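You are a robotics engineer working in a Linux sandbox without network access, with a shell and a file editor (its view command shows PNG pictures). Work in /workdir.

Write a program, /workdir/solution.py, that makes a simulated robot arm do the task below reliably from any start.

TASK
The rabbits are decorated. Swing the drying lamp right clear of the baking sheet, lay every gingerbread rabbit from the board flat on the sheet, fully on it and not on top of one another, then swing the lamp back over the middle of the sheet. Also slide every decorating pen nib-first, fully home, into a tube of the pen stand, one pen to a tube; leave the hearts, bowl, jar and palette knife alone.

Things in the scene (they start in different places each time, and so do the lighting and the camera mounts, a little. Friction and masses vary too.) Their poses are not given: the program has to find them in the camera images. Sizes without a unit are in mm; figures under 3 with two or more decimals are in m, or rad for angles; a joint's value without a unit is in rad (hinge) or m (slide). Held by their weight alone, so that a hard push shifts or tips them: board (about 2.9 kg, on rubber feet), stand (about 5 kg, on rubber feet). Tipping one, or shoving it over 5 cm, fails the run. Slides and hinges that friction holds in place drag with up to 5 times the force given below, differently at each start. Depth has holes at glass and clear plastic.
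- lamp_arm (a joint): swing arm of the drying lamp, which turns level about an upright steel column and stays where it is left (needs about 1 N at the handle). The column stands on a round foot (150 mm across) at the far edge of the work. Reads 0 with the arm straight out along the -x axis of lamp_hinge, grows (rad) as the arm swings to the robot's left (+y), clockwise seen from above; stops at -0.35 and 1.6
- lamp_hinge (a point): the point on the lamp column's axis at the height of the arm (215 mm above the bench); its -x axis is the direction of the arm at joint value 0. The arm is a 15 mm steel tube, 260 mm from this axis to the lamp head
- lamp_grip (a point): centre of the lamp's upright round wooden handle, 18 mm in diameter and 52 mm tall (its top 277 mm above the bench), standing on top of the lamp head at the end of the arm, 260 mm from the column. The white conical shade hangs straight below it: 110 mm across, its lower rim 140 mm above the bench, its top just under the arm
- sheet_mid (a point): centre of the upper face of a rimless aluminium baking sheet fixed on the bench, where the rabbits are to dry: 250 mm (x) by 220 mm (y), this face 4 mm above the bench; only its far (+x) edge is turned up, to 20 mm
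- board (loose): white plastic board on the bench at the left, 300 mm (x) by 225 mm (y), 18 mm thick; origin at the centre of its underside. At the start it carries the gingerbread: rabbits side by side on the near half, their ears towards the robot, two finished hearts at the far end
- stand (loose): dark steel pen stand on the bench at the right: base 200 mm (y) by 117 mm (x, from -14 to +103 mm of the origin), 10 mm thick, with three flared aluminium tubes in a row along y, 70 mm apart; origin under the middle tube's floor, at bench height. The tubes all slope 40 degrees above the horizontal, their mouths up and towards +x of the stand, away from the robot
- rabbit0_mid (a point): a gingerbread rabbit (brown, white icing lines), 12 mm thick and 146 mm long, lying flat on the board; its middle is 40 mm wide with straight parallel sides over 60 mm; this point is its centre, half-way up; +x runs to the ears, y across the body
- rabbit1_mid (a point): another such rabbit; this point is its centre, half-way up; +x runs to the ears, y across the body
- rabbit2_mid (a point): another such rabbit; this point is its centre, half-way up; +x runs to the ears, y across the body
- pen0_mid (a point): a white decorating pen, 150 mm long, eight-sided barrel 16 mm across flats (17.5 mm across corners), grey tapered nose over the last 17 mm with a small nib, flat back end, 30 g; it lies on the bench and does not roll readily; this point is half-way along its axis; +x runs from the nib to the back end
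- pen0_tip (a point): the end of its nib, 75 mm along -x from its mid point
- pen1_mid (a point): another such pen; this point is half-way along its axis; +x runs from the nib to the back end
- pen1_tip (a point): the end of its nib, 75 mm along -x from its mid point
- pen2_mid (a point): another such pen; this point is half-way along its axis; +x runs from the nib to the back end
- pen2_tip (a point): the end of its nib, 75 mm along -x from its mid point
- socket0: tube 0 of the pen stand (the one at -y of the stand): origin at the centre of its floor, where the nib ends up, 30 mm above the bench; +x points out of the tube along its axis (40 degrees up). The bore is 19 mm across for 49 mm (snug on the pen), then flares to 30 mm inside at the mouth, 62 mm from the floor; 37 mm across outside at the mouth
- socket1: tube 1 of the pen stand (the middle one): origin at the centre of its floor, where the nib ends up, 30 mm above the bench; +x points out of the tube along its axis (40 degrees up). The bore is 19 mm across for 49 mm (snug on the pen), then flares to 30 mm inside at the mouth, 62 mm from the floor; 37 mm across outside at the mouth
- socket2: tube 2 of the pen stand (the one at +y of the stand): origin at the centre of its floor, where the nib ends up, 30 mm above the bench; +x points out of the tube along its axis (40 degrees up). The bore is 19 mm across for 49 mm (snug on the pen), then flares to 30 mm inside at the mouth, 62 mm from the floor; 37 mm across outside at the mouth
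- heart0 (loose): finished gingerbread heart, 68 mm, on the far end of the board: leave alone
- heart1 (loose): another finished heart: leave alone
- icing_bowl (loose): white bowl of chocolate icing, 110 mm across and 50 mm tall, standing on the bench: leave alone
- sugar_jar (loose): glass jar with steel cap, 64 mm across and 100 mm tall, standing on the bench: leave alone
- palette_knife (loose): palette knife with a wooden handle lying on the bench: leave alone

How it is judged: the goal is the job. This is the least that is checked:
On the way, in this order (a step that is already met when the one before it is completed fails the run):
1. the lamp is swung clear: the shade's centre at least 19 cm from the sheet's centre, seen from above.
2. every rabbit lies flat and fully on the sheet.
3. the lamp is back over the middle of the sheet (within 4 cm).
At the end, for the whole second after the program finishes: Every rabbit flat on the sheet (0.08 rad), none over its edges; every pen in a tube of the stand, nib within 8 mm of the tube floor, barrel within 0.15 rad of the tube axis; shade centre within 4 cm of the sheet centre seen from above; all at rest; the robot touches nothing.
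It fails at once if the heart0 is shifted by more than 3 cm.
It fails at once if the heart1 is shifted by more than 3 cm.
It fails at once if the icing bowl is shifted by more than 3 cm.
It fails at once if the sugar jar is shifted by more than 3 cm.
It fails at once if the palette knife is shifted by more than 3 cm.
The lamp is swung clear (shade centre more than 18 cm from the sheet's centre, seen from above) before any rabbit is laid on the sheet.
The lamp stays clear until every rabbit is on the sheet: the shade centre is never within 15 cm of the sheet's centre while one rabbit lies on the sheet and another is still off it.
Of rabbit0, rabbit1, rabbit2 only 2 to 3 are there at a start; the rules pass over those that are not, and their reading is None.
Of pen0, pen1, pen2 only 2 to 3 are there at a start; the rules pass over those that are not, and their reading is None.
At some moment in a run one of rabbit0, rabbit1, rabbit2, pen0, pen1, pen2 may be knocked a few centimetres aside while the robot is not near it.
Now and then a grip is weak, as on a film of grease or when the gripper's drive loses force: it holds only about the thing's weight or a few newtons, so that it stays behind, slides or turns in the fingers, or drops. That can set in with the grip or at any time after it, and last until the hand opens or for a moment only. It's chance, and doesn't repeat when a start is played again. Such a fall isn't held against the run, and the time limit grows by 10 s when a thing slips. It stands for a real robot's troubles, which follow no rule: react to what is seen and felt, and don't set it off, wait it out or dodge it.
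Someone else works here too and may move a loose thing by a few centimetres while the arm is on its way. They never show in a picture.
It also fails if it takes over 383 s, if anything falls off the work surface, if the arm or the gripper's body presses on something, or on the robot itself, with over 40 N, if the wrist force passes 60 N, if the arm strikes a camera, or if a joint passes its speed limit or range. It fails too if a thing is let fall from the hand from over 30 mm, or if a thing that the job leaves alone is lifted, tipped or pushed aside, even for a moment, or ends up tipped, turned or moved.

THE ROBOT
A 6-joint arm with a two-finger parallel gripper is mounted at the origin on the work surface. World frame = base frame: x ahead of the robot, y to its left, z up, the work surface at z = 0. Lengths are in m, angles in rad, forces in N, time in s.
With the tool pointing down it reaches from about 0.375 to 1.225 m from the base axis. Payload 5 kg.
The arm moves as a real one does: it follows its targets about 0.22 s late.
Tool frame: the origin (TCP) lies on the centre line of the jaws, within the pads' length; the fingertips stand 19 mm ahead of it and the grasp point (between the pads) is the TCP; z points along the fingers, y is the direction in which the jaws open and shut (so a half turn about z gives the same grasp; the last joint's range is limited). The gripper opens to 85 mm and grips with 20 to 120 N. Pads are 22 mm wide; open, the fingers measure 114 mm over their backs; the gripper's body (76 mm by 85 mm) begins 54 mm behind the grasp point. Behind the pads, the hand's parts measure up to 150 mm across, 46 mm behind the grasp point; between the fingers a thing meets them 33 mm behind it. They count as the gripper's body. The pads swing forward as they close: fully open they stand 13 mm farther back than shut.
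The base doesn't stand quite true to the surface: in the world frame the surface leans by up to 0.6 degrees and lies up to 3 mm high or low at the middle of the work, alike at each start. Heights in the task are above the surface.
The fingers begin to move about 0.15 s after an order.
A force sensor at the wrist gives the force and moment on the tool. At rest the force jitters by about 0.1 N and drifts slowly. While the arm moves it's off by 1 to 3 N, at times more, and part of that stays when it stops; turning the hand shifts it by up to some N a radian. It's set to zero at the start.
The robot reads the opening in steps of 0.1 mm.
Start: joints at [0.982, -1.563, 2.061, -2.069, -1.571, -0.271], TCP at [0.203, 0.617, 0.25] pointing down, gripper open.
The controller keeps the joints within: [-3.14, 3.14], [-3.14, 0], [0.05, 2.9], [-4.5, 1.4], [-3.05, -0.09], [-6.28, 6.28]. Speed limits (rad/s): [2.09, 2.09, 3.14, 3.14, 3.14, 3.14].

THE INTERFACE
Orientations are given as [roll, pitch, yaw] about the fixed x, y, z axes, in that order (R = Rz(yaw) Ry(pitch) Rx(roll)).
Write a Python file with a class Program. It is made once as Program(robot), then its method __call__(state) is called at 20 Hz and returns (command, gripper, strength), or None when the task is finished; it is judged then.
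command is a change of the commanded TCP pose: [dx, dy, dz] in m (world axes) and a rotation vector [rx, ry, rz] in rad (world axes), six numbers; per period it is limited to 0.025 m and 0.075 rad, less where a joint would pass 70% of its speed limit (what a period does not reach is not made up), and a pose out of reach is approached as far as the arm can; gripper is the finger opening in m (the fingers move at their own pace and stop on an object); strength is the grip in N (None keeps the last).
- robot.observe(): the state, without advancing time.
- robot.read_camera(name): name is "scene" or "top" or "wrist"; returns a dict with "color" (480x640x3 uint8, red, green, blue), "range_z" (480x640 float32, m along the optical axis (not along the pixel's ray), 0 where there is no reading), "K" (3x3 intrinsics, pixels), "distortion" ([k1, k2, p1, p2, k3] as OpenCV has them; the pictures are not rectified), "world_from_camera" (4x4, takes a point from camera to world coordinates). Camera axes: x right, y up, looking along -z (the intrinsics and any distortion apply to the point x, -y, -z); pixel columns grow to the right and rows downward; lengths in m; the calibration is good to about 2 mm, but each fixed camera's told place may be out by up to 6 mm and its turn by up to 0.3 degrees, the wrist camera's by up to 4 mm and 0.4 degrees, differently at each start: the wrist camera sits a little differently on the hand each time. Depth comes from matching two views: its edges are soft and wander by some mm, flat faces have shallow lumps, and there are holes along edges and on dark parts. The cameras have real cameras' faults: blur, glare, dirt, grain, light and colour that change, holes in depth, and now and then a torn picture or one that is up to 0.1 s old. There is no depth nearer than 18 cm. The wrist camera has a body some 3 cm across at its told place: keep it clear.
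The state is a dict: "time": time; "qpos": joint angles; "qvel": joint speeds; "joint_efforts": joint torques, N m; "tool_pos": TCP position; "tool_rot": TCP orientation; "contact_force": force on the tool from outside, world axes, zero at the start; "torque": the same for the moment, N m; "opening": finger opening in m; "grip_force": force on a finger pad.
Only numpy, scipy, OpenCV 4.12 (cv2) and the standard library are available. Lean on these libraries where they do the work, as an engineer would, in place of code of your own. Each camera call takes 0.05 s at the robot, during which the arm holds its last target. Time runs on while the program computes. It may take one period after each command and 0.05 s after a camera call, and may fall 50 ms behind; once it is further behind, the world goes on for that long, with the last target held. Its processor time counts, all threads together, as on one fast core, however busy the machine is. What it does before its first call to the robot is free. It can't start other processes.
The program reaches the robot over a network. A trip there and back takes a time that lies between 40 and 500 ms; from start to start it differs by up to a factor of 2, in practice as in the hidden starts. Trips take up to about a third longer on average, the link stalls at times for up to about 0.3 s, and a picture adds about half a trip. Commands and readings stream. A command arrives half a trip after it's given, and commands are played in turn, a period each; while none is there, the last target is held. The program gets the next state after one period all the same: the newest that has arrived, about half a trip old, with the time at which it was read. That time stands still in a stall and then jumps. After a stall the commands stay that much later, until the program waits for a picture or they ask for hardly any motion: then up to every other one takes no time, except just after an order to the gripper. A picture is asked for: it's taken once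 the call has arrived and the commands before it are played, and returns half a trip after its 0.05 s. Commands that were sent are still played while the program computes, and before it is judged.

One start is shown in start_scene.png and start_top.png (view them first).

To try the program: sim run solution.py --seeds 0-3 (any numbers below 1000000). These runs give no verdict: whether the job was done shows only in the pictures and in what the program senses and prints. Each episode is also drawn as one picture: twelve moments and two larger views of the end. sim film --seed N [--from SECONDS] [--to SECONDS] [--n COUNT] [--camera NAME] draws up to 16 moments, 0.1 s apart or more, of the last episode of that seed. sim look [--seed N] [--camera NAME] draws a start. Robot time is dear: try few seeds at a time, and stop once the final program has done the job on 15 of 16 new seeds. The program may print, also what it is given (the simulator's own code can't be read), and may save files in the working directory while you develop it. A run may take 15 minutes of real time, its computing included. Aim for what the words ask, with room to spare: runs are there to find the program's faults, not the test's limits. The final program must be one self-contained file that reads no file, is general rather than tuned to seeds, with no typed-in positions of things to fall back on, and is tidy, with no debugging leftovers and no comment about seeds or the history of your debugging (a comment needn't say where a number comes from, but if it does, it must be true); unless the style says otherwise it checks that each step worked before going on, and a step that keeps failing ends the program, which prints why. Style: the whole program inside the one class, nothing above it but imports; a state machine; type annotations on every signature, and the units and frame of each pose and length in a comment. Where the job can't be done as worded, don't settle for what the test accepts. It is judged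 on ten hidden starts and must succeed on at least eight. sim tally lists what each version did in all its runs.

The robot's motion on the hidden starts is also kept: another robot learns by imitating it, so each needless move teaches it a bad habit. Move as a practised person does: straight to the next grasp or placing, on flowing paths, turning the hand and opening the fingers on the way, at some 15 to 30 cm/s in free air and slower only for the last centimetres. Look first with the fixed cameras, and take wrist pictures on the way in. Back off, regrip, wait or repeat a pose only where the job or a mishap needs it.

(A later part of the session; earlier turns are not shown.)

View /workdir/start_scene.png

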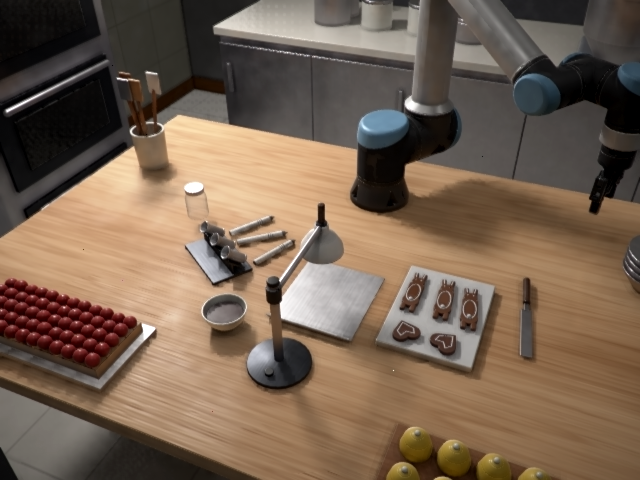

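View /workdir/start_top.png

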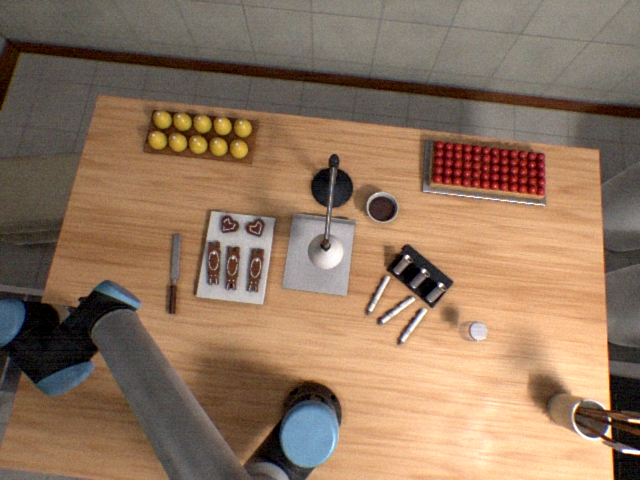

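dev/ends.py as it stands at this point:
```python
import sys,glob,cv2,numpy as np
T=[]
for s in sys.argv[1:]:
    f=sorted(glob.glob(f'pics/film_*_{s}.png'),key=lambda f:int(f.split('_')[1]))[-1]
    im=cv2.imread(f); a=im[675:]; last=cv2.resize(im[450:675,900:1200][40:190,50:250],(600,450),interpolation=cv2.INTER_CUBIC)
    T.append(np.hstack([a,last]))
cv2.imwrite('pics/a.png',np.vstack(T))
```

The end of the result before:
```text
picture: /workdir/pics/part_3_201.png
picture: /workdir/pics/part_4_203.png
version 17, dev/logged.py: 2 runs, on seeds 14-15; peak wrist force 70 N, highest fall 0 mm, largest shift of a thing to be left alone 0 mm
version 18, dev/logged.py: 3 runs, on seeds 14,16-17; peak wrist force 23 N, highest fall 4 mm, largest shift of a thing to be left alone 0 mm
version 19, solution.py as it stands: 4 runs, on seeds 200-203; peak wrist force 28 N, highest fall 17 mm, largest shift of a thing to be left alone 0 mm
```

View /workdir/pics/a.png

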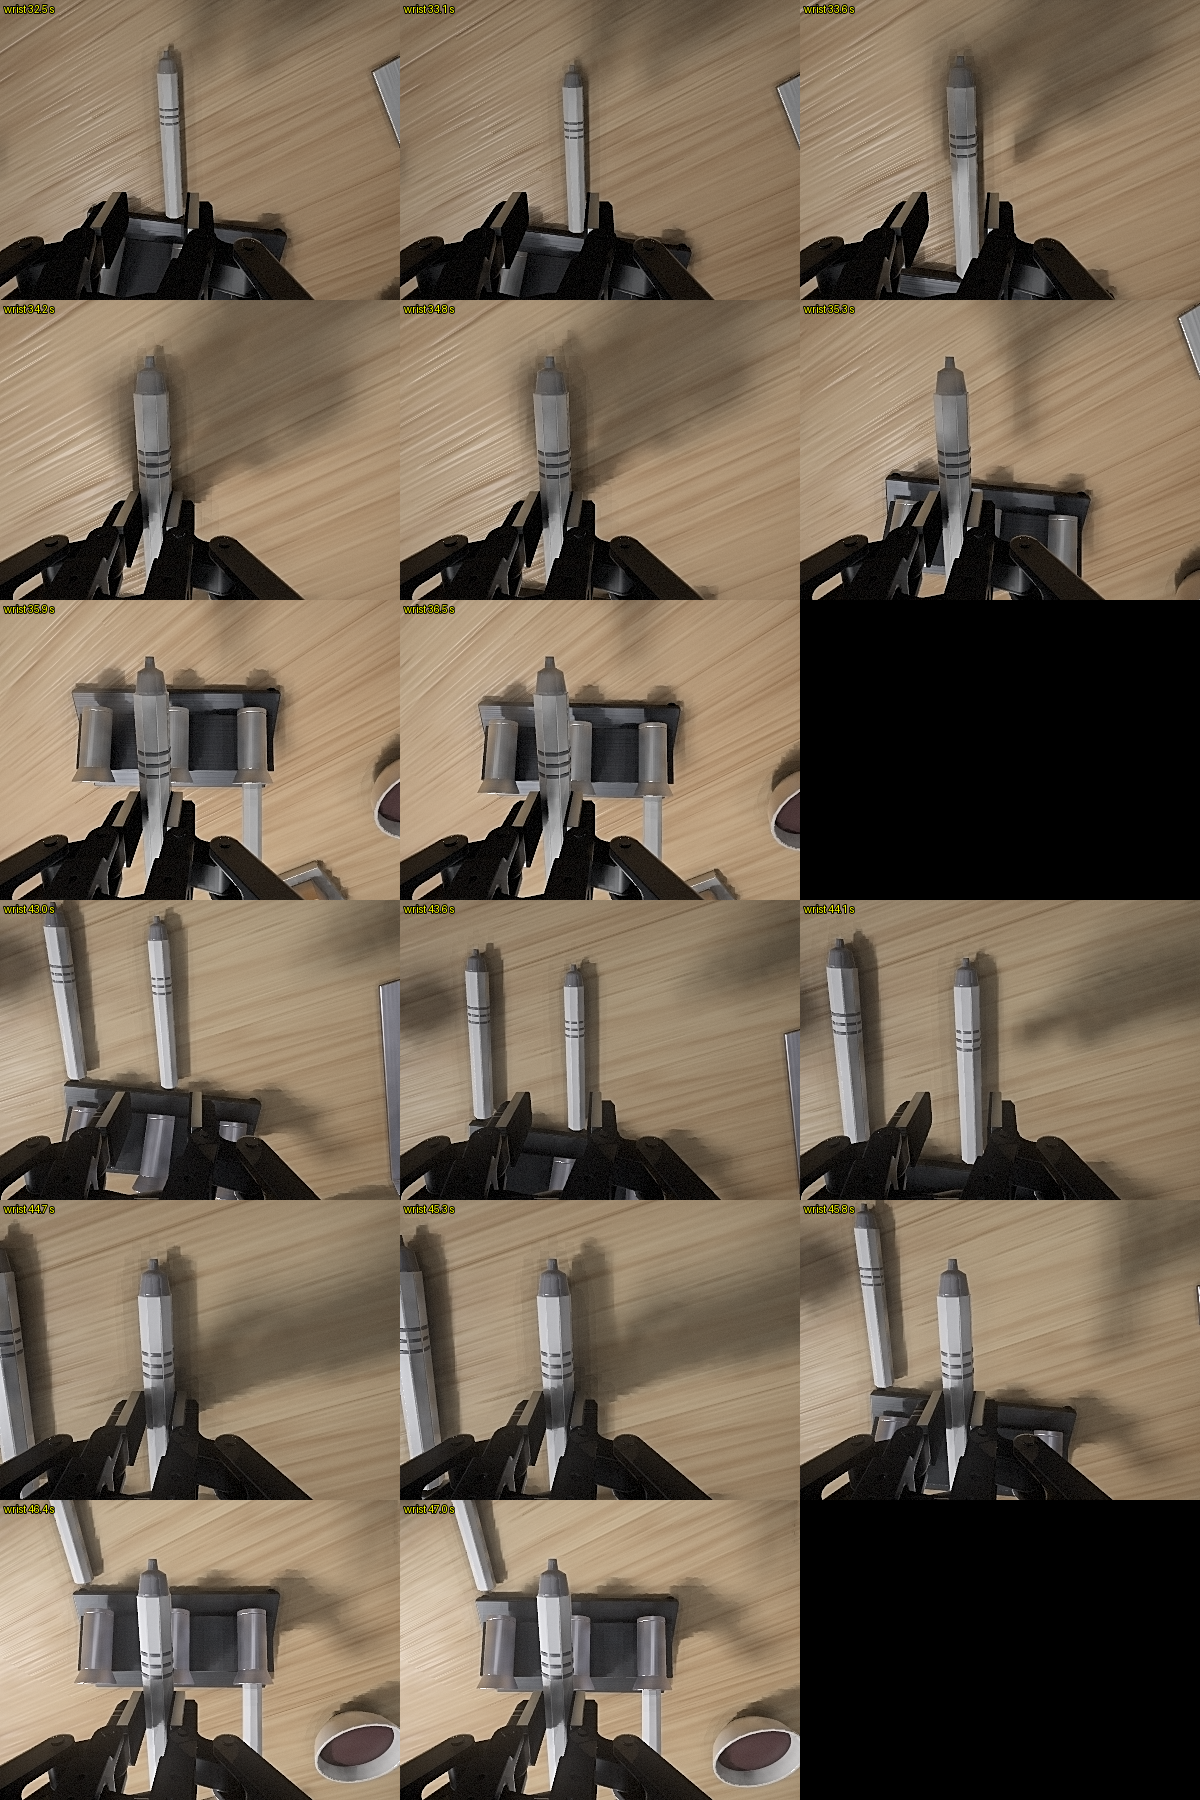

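```bash
cd /workdir && cat > dev/t9.py <<'E'
import pickle,numpy as np,sys
for k in range(int(sys.argv[1]),int(sys.argv[2])+1):
    L=[]
    try:
        f=open('data/run%03d/log.pkl'%k,'rb')
        while 1:L.append(pickle.load(f))
    except Exception: pass
    seg=[];out=[]
    for r in L+[('',None,None,1)]:
        if r[0] in('insert pen','lay rabbit') and r[3]==0: seg.append((r[1]['opening']*1e3,r[1]['grip_force'],r[0][0]))
        elif seg:
            o=np.array([s[0] for s in seg]);g=np.array([s[1] for s in seg])
            out.append('%s %.1f %+.1f/%+.1f F%.0f'%(seg[0][2],o[0],o.min()-o[0],o.max()-o[0],g.min()));seg=[]
    print(k,' | '.join(out))
E
python3 dev/t9.py 6 22
```

```text
6 l 39.4 +0.0/+0.0 F20 | l 39.4 +0.0/+0.0 F20 | i 15.2 +0.0/+0.0 F23 | i 15.2 +0.0/+0.0 F23 | i 15.2 -0.3/+0.7 F2
7 l 39.3 +0.0/+0.0 F20 | l 39.3 +0.0/+0.0 F20 | i 15.2 -0.3/+0.7 F2 | i 15.2 +0.0/+0.0 F23
8 l 39.3 -4.7/+0.6 F0 | l 39.3 +0.0/+0.0 F20 | l 39.3 +0.0/+0.0 F20 | l 39.3 +0.0/+0.0 F20 | i 15.2 +0.0/+0.0 F23 | i 15.2 +0.0/+0.0 F23 | i 15.2 +0.0/+0.0 F23
9 l 39.3 +0.0/+0.0 F20 | l 39.4 -0.1/+0.0 F20 | l 39.3 +0.0/+0.0 F20 | i 15.2 +0.0/+0.0 F23 | i 15.2 +0.0/+0.0 F23 | i 15.2 +0.0/+0.0 F23
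10 l 39.3 +0.0/+0.0 F20 | l 39.3 +0.0/+0.0 F20 | l 39.3 +0.0/+0.0 F20 | i 15.2 +0.0/+0.0 F23 | i 15.2 +0.0/+0.5 F7
11 l 39.3 +0.0/+0.0 F20 | l 39.3 +0.0/+0.0 F20 | l 39.3 +0.0/+0.0 F20 | i 15.2 +0.0/+0.0 F23 | i 15.2 +0.0/+0.0 F23 | i 15.2 +0.0/+0.0 F23
12 l 39.3 +0.0/+0.0 F20 | l 39.3 +0.0/+0.0 F20 | l 39.3 +0.0/+0.0 F20 | i 15.2 -0.3/+0.7 F2 | i 15.2 +0.0/+0.6 F7 | i 15.2 +0.0/+0.0 F23
13 l 39.4 -0.1/+0.0 F20 | l 39.3 +0.0/+0.0 F20 | l 39.3 +0.0/+0.0 F20 | i 15.2 +0.0/+0.0 F23 | i 15.2 +0.0/+0.0 F23 | i 15.2 +0.0/+0.0 F23
14 l 39.3 +0.0/+5.0 F0 | l 39.3 -0.2/+0.0 F18 | l 39.3 +0.0/+0.0 F20 | l 39.3 +0.0/+0.0 F20 | i 15.2 +0.0/+0.1 F20 | i 15.2 -2.9/+0.7 F0 | i 15.2 -15.2/+5.0 F0 | i 15.1 +0.0/+0.3 F17 | i 15.2 +0.0/+0.0 F23 | i 15.2 +0.0/+0.0 F23
15 l 39.3 -3.3/+5.0 F0 | l 39.3 +0.0/+0.0 F20 | l 39.3 -0.4/+0.5 F4 | l 39.3 +0.0/+0.0 F20 | i 15.2 +0.0/+0.0 F23 | i 15.2 +0.0/+0.0 F23 | i 15.2 +0.0/+0.6 F4 | i 15.2 +0.0/+0.0 F23 | l 39.4 -0.1/+0.0 F20
16 l 39.3 -0.1/+0.5 F4 | l 39.3 +0.0/+0.0 F20 | l 39.3 +0.0/+0.0 F20 | i 15.2 +0.0/+0.6 F6 | i 15.2 +0.0/+0.6 F6 | i 15.2 +0.0/+0.0 F23 | i 15.2 +0.0/+0.0 F23 | i 15.2 +0.0/+0.0 F23
17 l 39.3 +0.0/+0.0 F20 | l 39.3 +0.0/+0.0 F20 | i 15.2 +0.0/+0.0 F21 | i 15.2 +0.0/+0.0 F23
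18 
19 i 15.2 +0.0/+0.2 F17 | i 15.2 +0.0/+0.0 F23
20 i 15.2 +0.0/+0.0 F23 | i 15.2 +0.0/+0.6 F5 | i 15.2 +0.0/+0.0 F23
21 i 15.2 +0.0/+0.0 F22 | i 15.2 +0.0/+0.0 F23
22 i 15.2 +0.0/+0.0 F23 | i 15.2 +0.0/+0.0 F22 | i 15.2 +0.0/+0.0 F21 | i 15.2 +0.0/+0.3 F13
```

```bash
cd /workdir && sim run solution.py --seeds 204-207 | grep -v drawn; python3 dev/ends.py 204 205 206 207
```

View /workdir/pics/a.png

```text
seed 204: ran (59.13 s, 0.65 s of it while the program computed)
  peaks (forces smoothed over 0.04 s; joint_speed as a share of its limit): {'wrist_N': 26.59, 'joint_speed': 0.53}; upsets: ['rabbit0 knocked at 23.8 s']
  printed:
    25.4 s: a rabbit has moved
    done at 57.7 s
seed 205: ran (63.18 s, 0.6 s of it while the program computed)
  peaks (forces smoothed over 0.04 s; joint_speed as a share of its limit): {'wrist_N': 21.41, 'joint_speed': 0.46}; upsets: ['rabbit0 knocked at 15.1 s']
  printed:
    19.4 s: the fingers hide what lies beside a rabbit
    done at 61.6 s
seed 206: ran (64.9 s, 0.72 s of it while the program computed)
  peaks (forces smoothed over 0.04 s; joint_speed as a share of its limit): {'wrist_N': 22.25, 'joint_speed': 0.51}; upsets: ['pen0 knocked at 59.8 s']
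  printed:
    done at 63.4 s
seed 207: ran (62.32 s, 0.63 s of it while the program computed)
  peaks (forces smoothed over 0.04 s; joint_speed as a share of its limit): {'wrist_N': 18.83, 'joint_speed': 0.5}; upsets: ['pen0 knocked at 53.8 s']
  printed:
    20.3 s: a rabbit slipped from the fingers
    40.4 s: a pen is held badly
    done at 60.8 s
4 run
```

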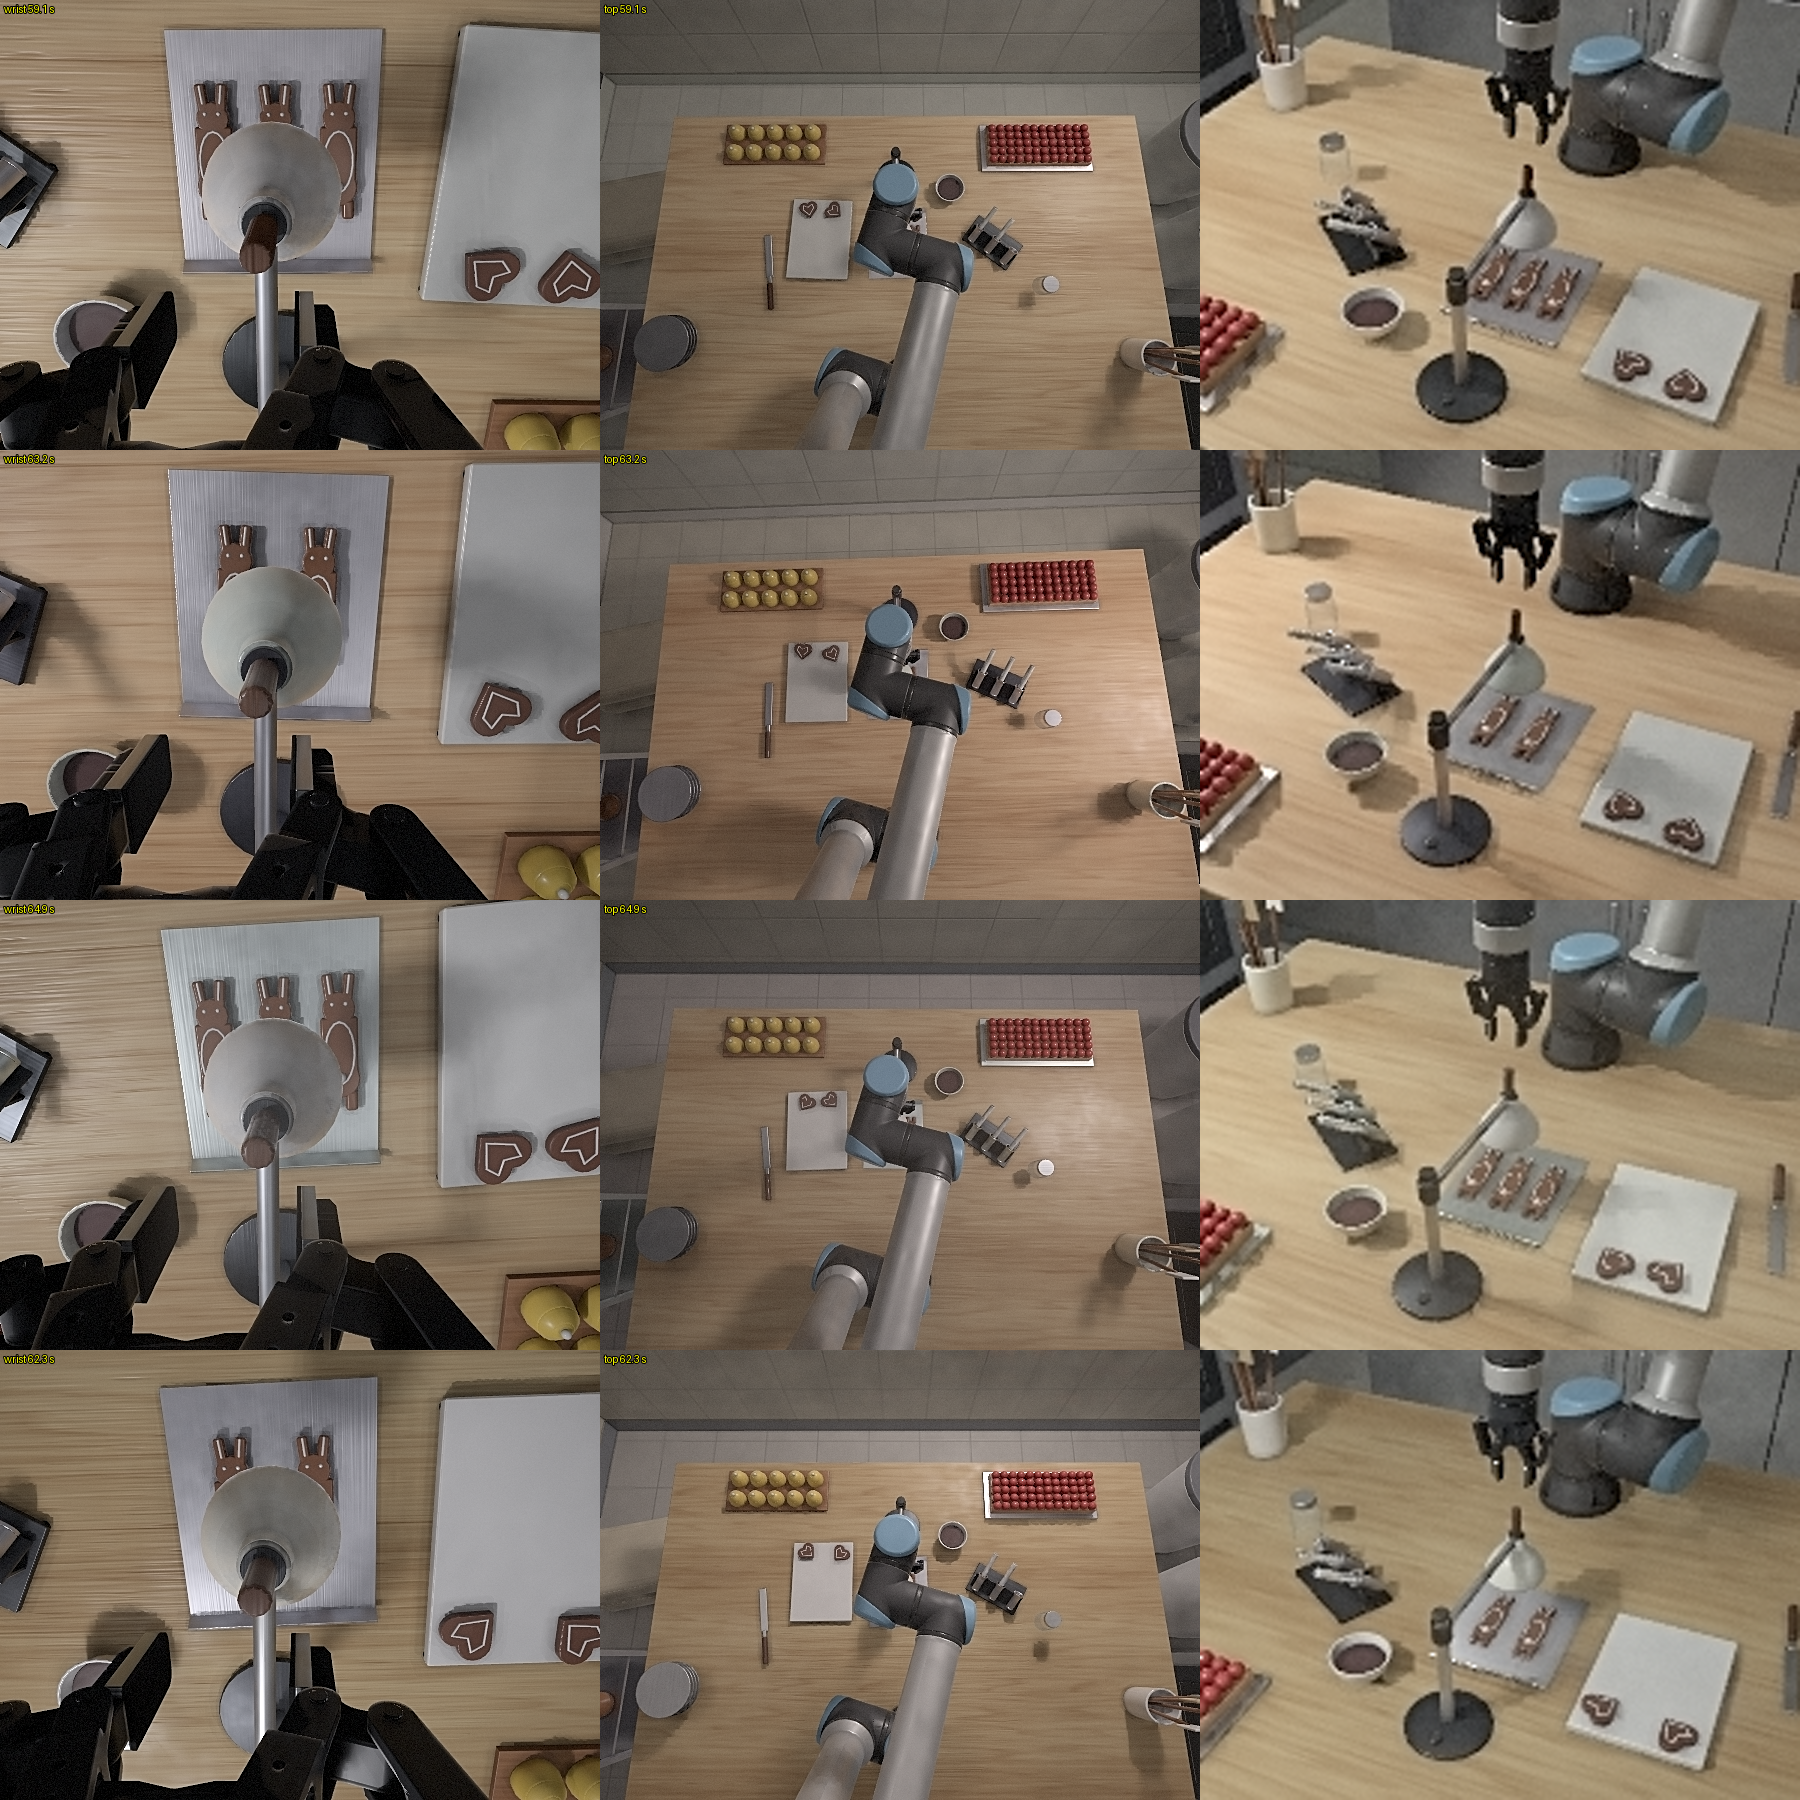

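```bash
cd /workdir && sim film --seed 206 --from 59.5 --to 64.8 --n 2 --camera top; sim film --seed 207 --from 53.6 --to 62.2 --n 2 --camera top; python3 -c "
import cv2,glob,os,numpy as np
f=sorted(glob.glob('pics/part_*'),key=os.path.getmtime)[-2:]
R=[]
for x in f:
    im=cv2.imread(x);print(im.shape);h=im.shape[0];w=h*4//3
    R.append(np.hstack([cv2.resize(im[int(.4*h):int(.66*h),i*w+int(.56*w):i*w+int(.78*w)],(660,585),interpolation=cv2.INTER_CUBIC) for i in (0,1)]))
cv2.imwrite('pics/a.png',np.vstack(R))"
```

View /workdir/pics/a.png

```text
picture: /workdir/pics/part_5_206.png
picture: /workdir/pics/part_6_207.png
(450, 1200, 3)
(450, 1200, 3)
```

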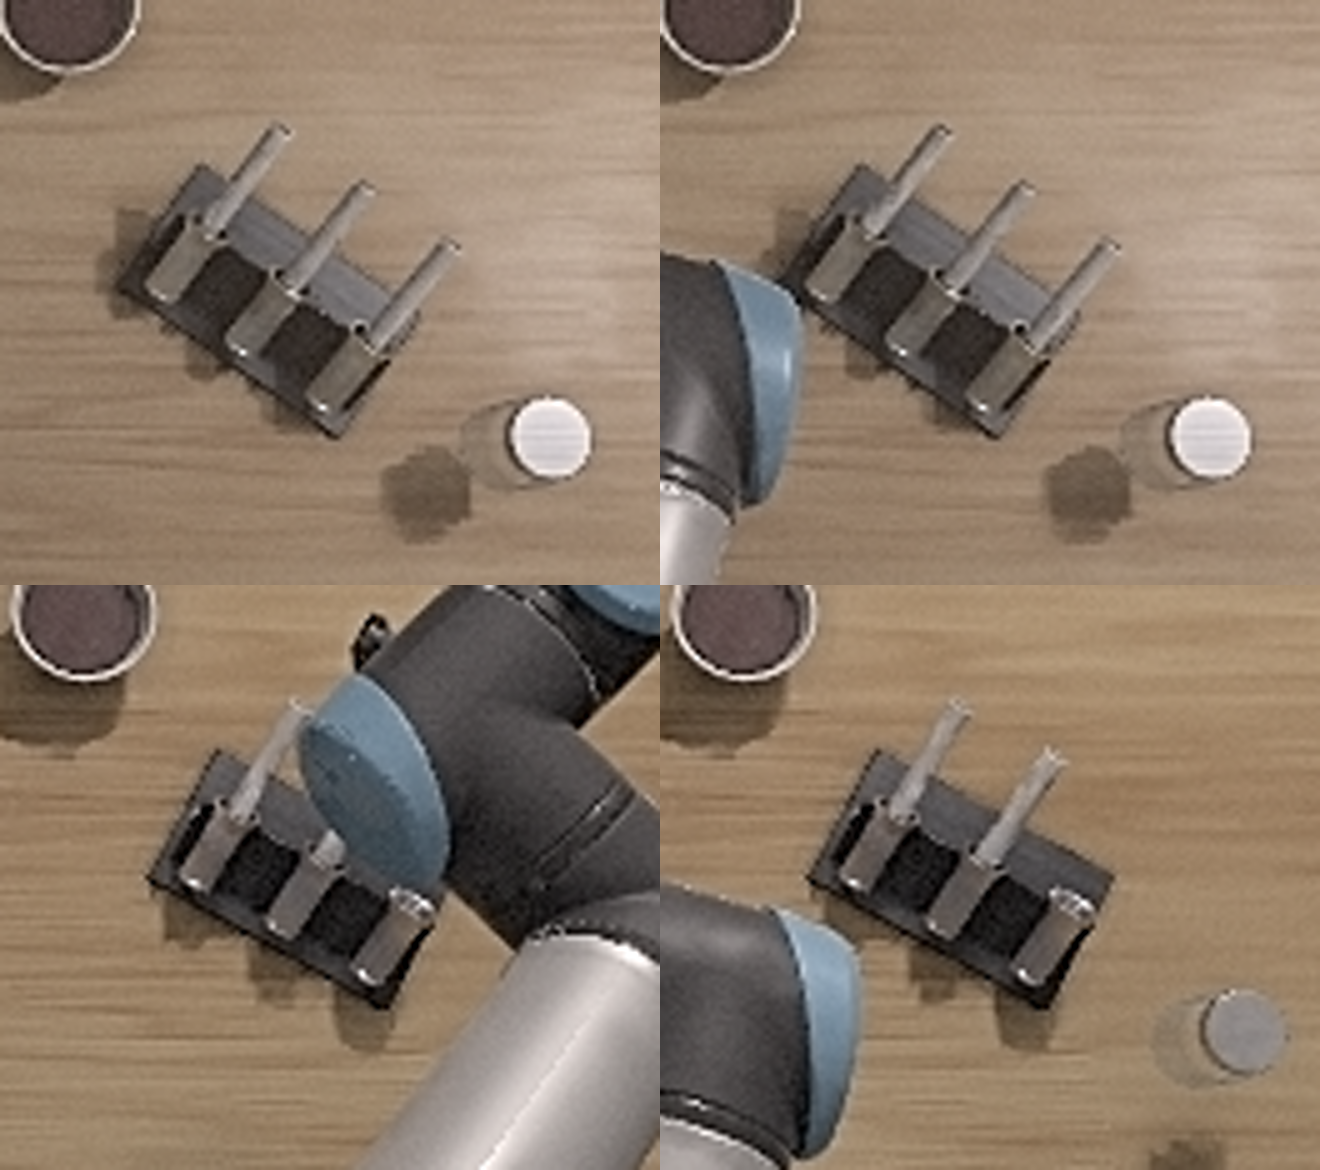

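```bash
cd /workdir && sim run solution.py --seeds 208-211 | grep -v drawn; python3 dev/ends.py 208 209 210 211
```

View /workdir/pics/a.png

```text
seed 208: ran (59.29 s, 0.63 s of it while the program computed)
  peaks (forces smoothed over 0.04 s; joint_speed as a share of its limit): {'wrist_N': 20.01, 'joint_speed': 0.5}; upsets: ['rabbit0 knocked at 31.3 s']
  printed:
    done at 57.8 s
seed 209: ran (75.51 s, 0.83 s of it while the program computed)
  peaks (forces smoothed over 0.04 s; joint_speed as a share of its limit): {'wrist_N': 22.29, 'joint_speed': 0.49}
  printed:
    44.7 s: a pen is held badly
    done at 74.0 s
seed 210: ran (87.93 s, 0.78 s of it while the program computed)
  peaks (forces smoothed over 0.04 s; joint_speed as a share of its limit): {'wrist_N': 21.19, 'joint_speed': 0.49}; upsets: ['rabbit1 knocked at 42.3 s']
  printed:
    14.9 s: a rabbit slipped from the fingers
    56.5 s: a rabbit is not properly on the sheet
    64.8 s: no room for the fingers beside a rabbit
    done at 86.4 s
seed 211: ran (57.41 s, 0.58 s of it while the program computed)
  peaks (forces smoothed over 0.04 s; joint_speed as a share of its limit): {'wrist_N': 19.99, 'joint_speed': 0.53}; upsets: ['pen2 knocked at 28.0 s']
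  printed:
    done at 56.0 s
4 run
```

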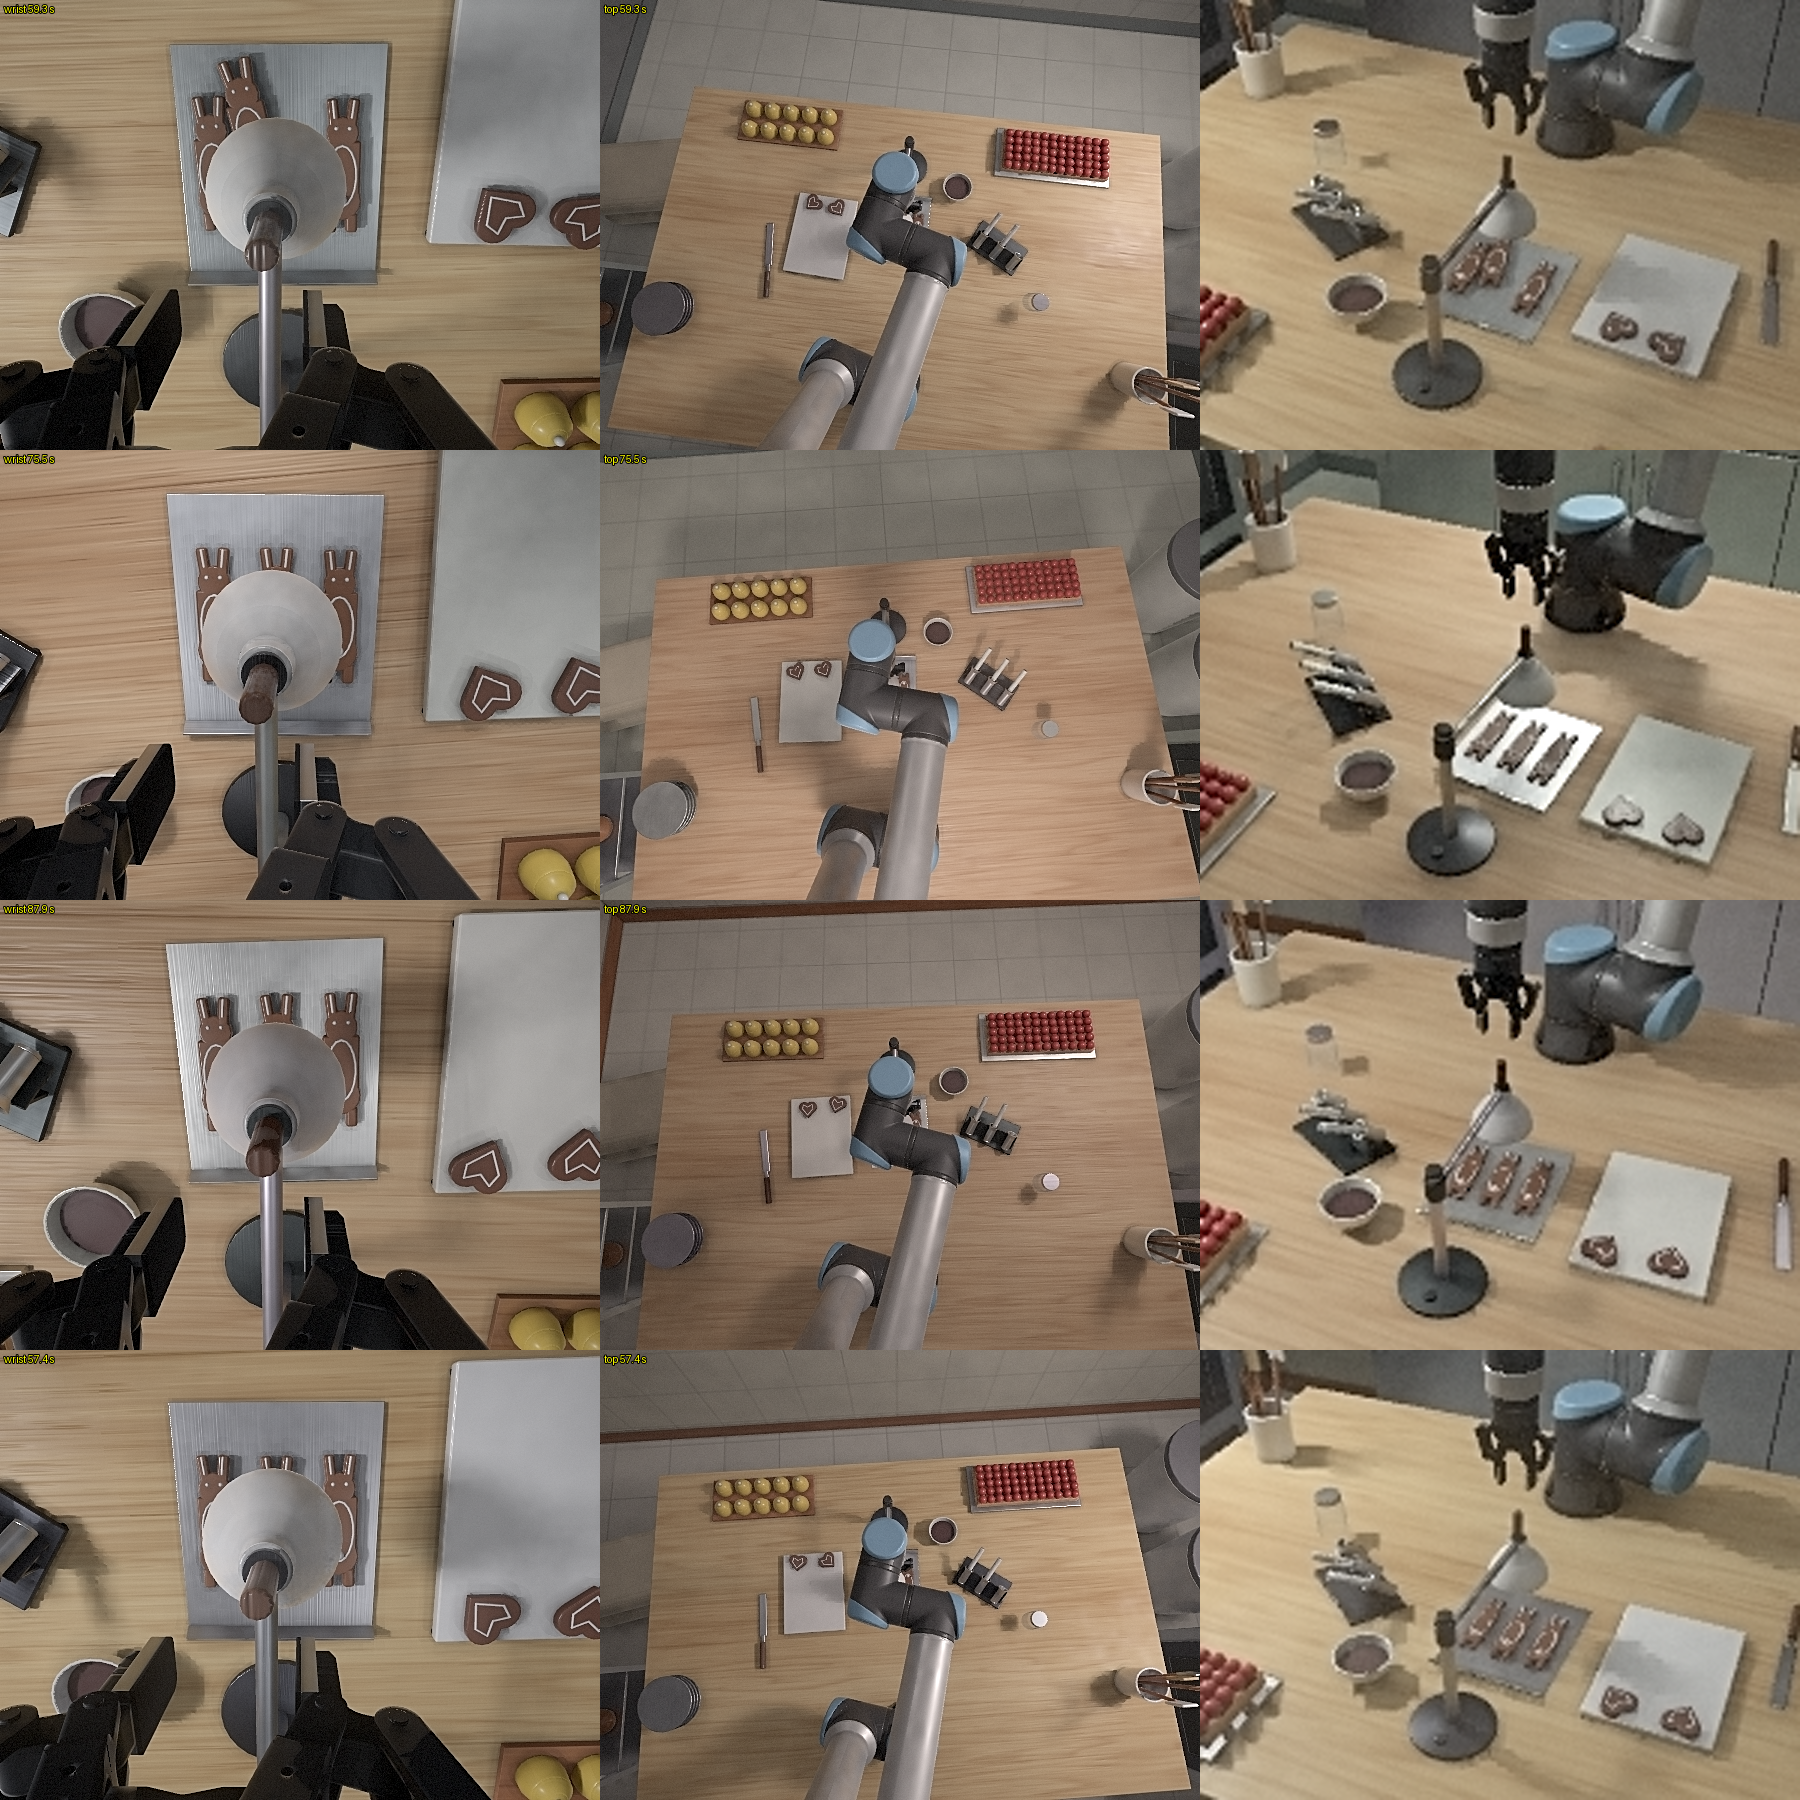

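```bash
cd /workdir && sim run solution.py --seeds 212-215 | grep -v drawn; python3 dev/ends.py 212 213 214 215; sim tally | tail -7; md5sum solution.py
```

View /workdir/pics/a.png

```text
seed 212: ran (53.62 s, 0.53 s of it while the program computed)
  peaks (forces smoothed over 0.04 s; joint_speed as a share of its limit): {'wrist_N': 21.27, 'joint_speed': 0.52}
  printed:
    done at 52.1 s
seed 213: ran (50.95 s, 0.53 s of it while the program computed)
  peaks (forces smoothed over 0.04 s; joint_speed as a share of its limit): {'wrist_N': 19.86, 'joint_speed': 0.53}
  printed:
    done at 49.5 s
seed 214: ran (60.53 s, 0.62 s of it while the program computed)
  peaks (forces smoothed over 0.04 s; joint_speed as a share of its limit): {'wrist_N': 20.37, 'joint_speed': 0.47}; upsets: ['pen2 knocked at 21.8 s']
  printed:
    done at 59.0 s
seed 215: ran (50.23 s, 0.54 s of it while the program computed)
  peaks (forces smoothed over 0.04 s; joint_speed as a share of its limit): {'wrist_N': 20.6, 'joint_speed': 0.5}
  printed:
    done at 48.8 s
4 run
version 13, dev/logged.py: 1 runs, on seeds 12; peak wrist force 45 N, highest fall 2 mm, largest shift of a thing to be left alone 1 mm
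version 14, dev/logged.py: 1 runs, on seeds 13; peak wrist force 21 N, highest fall 2 mm, largest shift of a thing to be left alone 0 mm
version 15, solution.py: 4 runs, on seeds 100-103; peak wrist force 31 N, highest fall 3 mm, largest shift of a thing to be left alone 0 mm
version 16, dev/logged.py: 1 runs, on seeds 102; peak wrist force 31 N, highest fall 0 mm, largest shift of a thing to be left alone 0 mm
version 17, dev/logged.py: 2 runs, on seeds 14-15; peak wrist force 70 N, highest fall 0 mm, largest shift of a thing to be left alone 0 mm
version 18, dev/logged.py: 3 runs, on seeds 14,16-17; peak wrist force 23 N, highest fall 4 mm, largest shift of a thing to be left alone 0 mm
version 19, solution.py as it stands: 16 runs, on seeds 200-215; peak wrist force 28 N, highest fall 17 mm, largest shift of a thing to be left alone 0 mm
02921160ebfd1f9ac751eca081b02f11  solution.py
```

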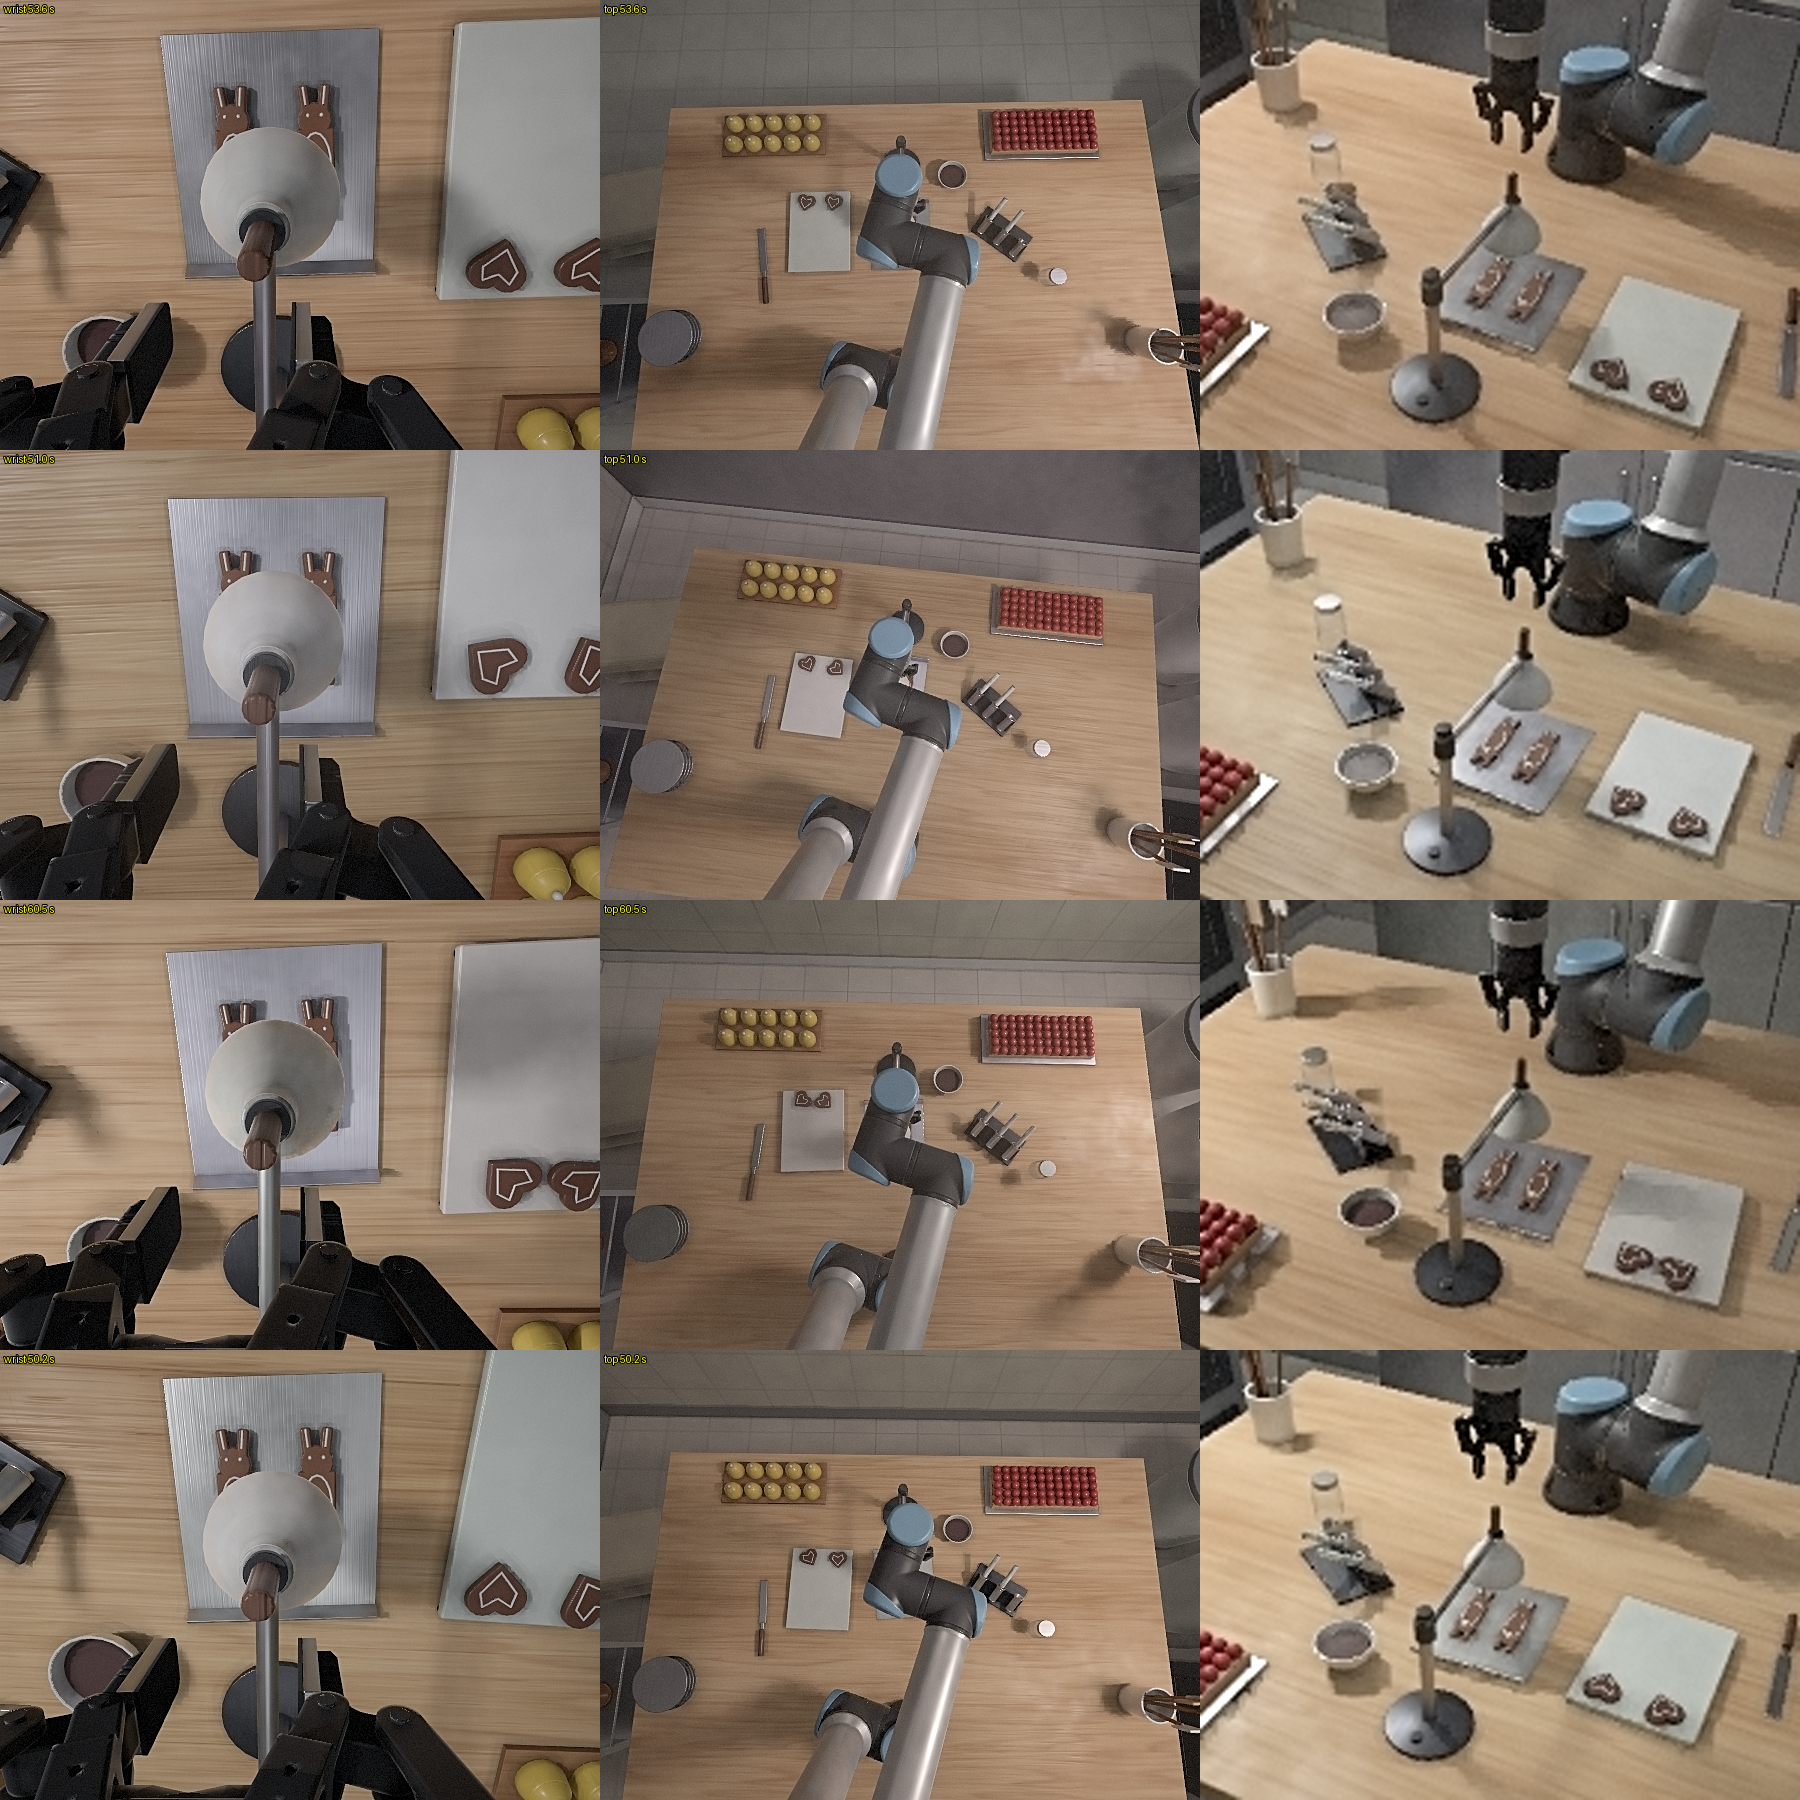

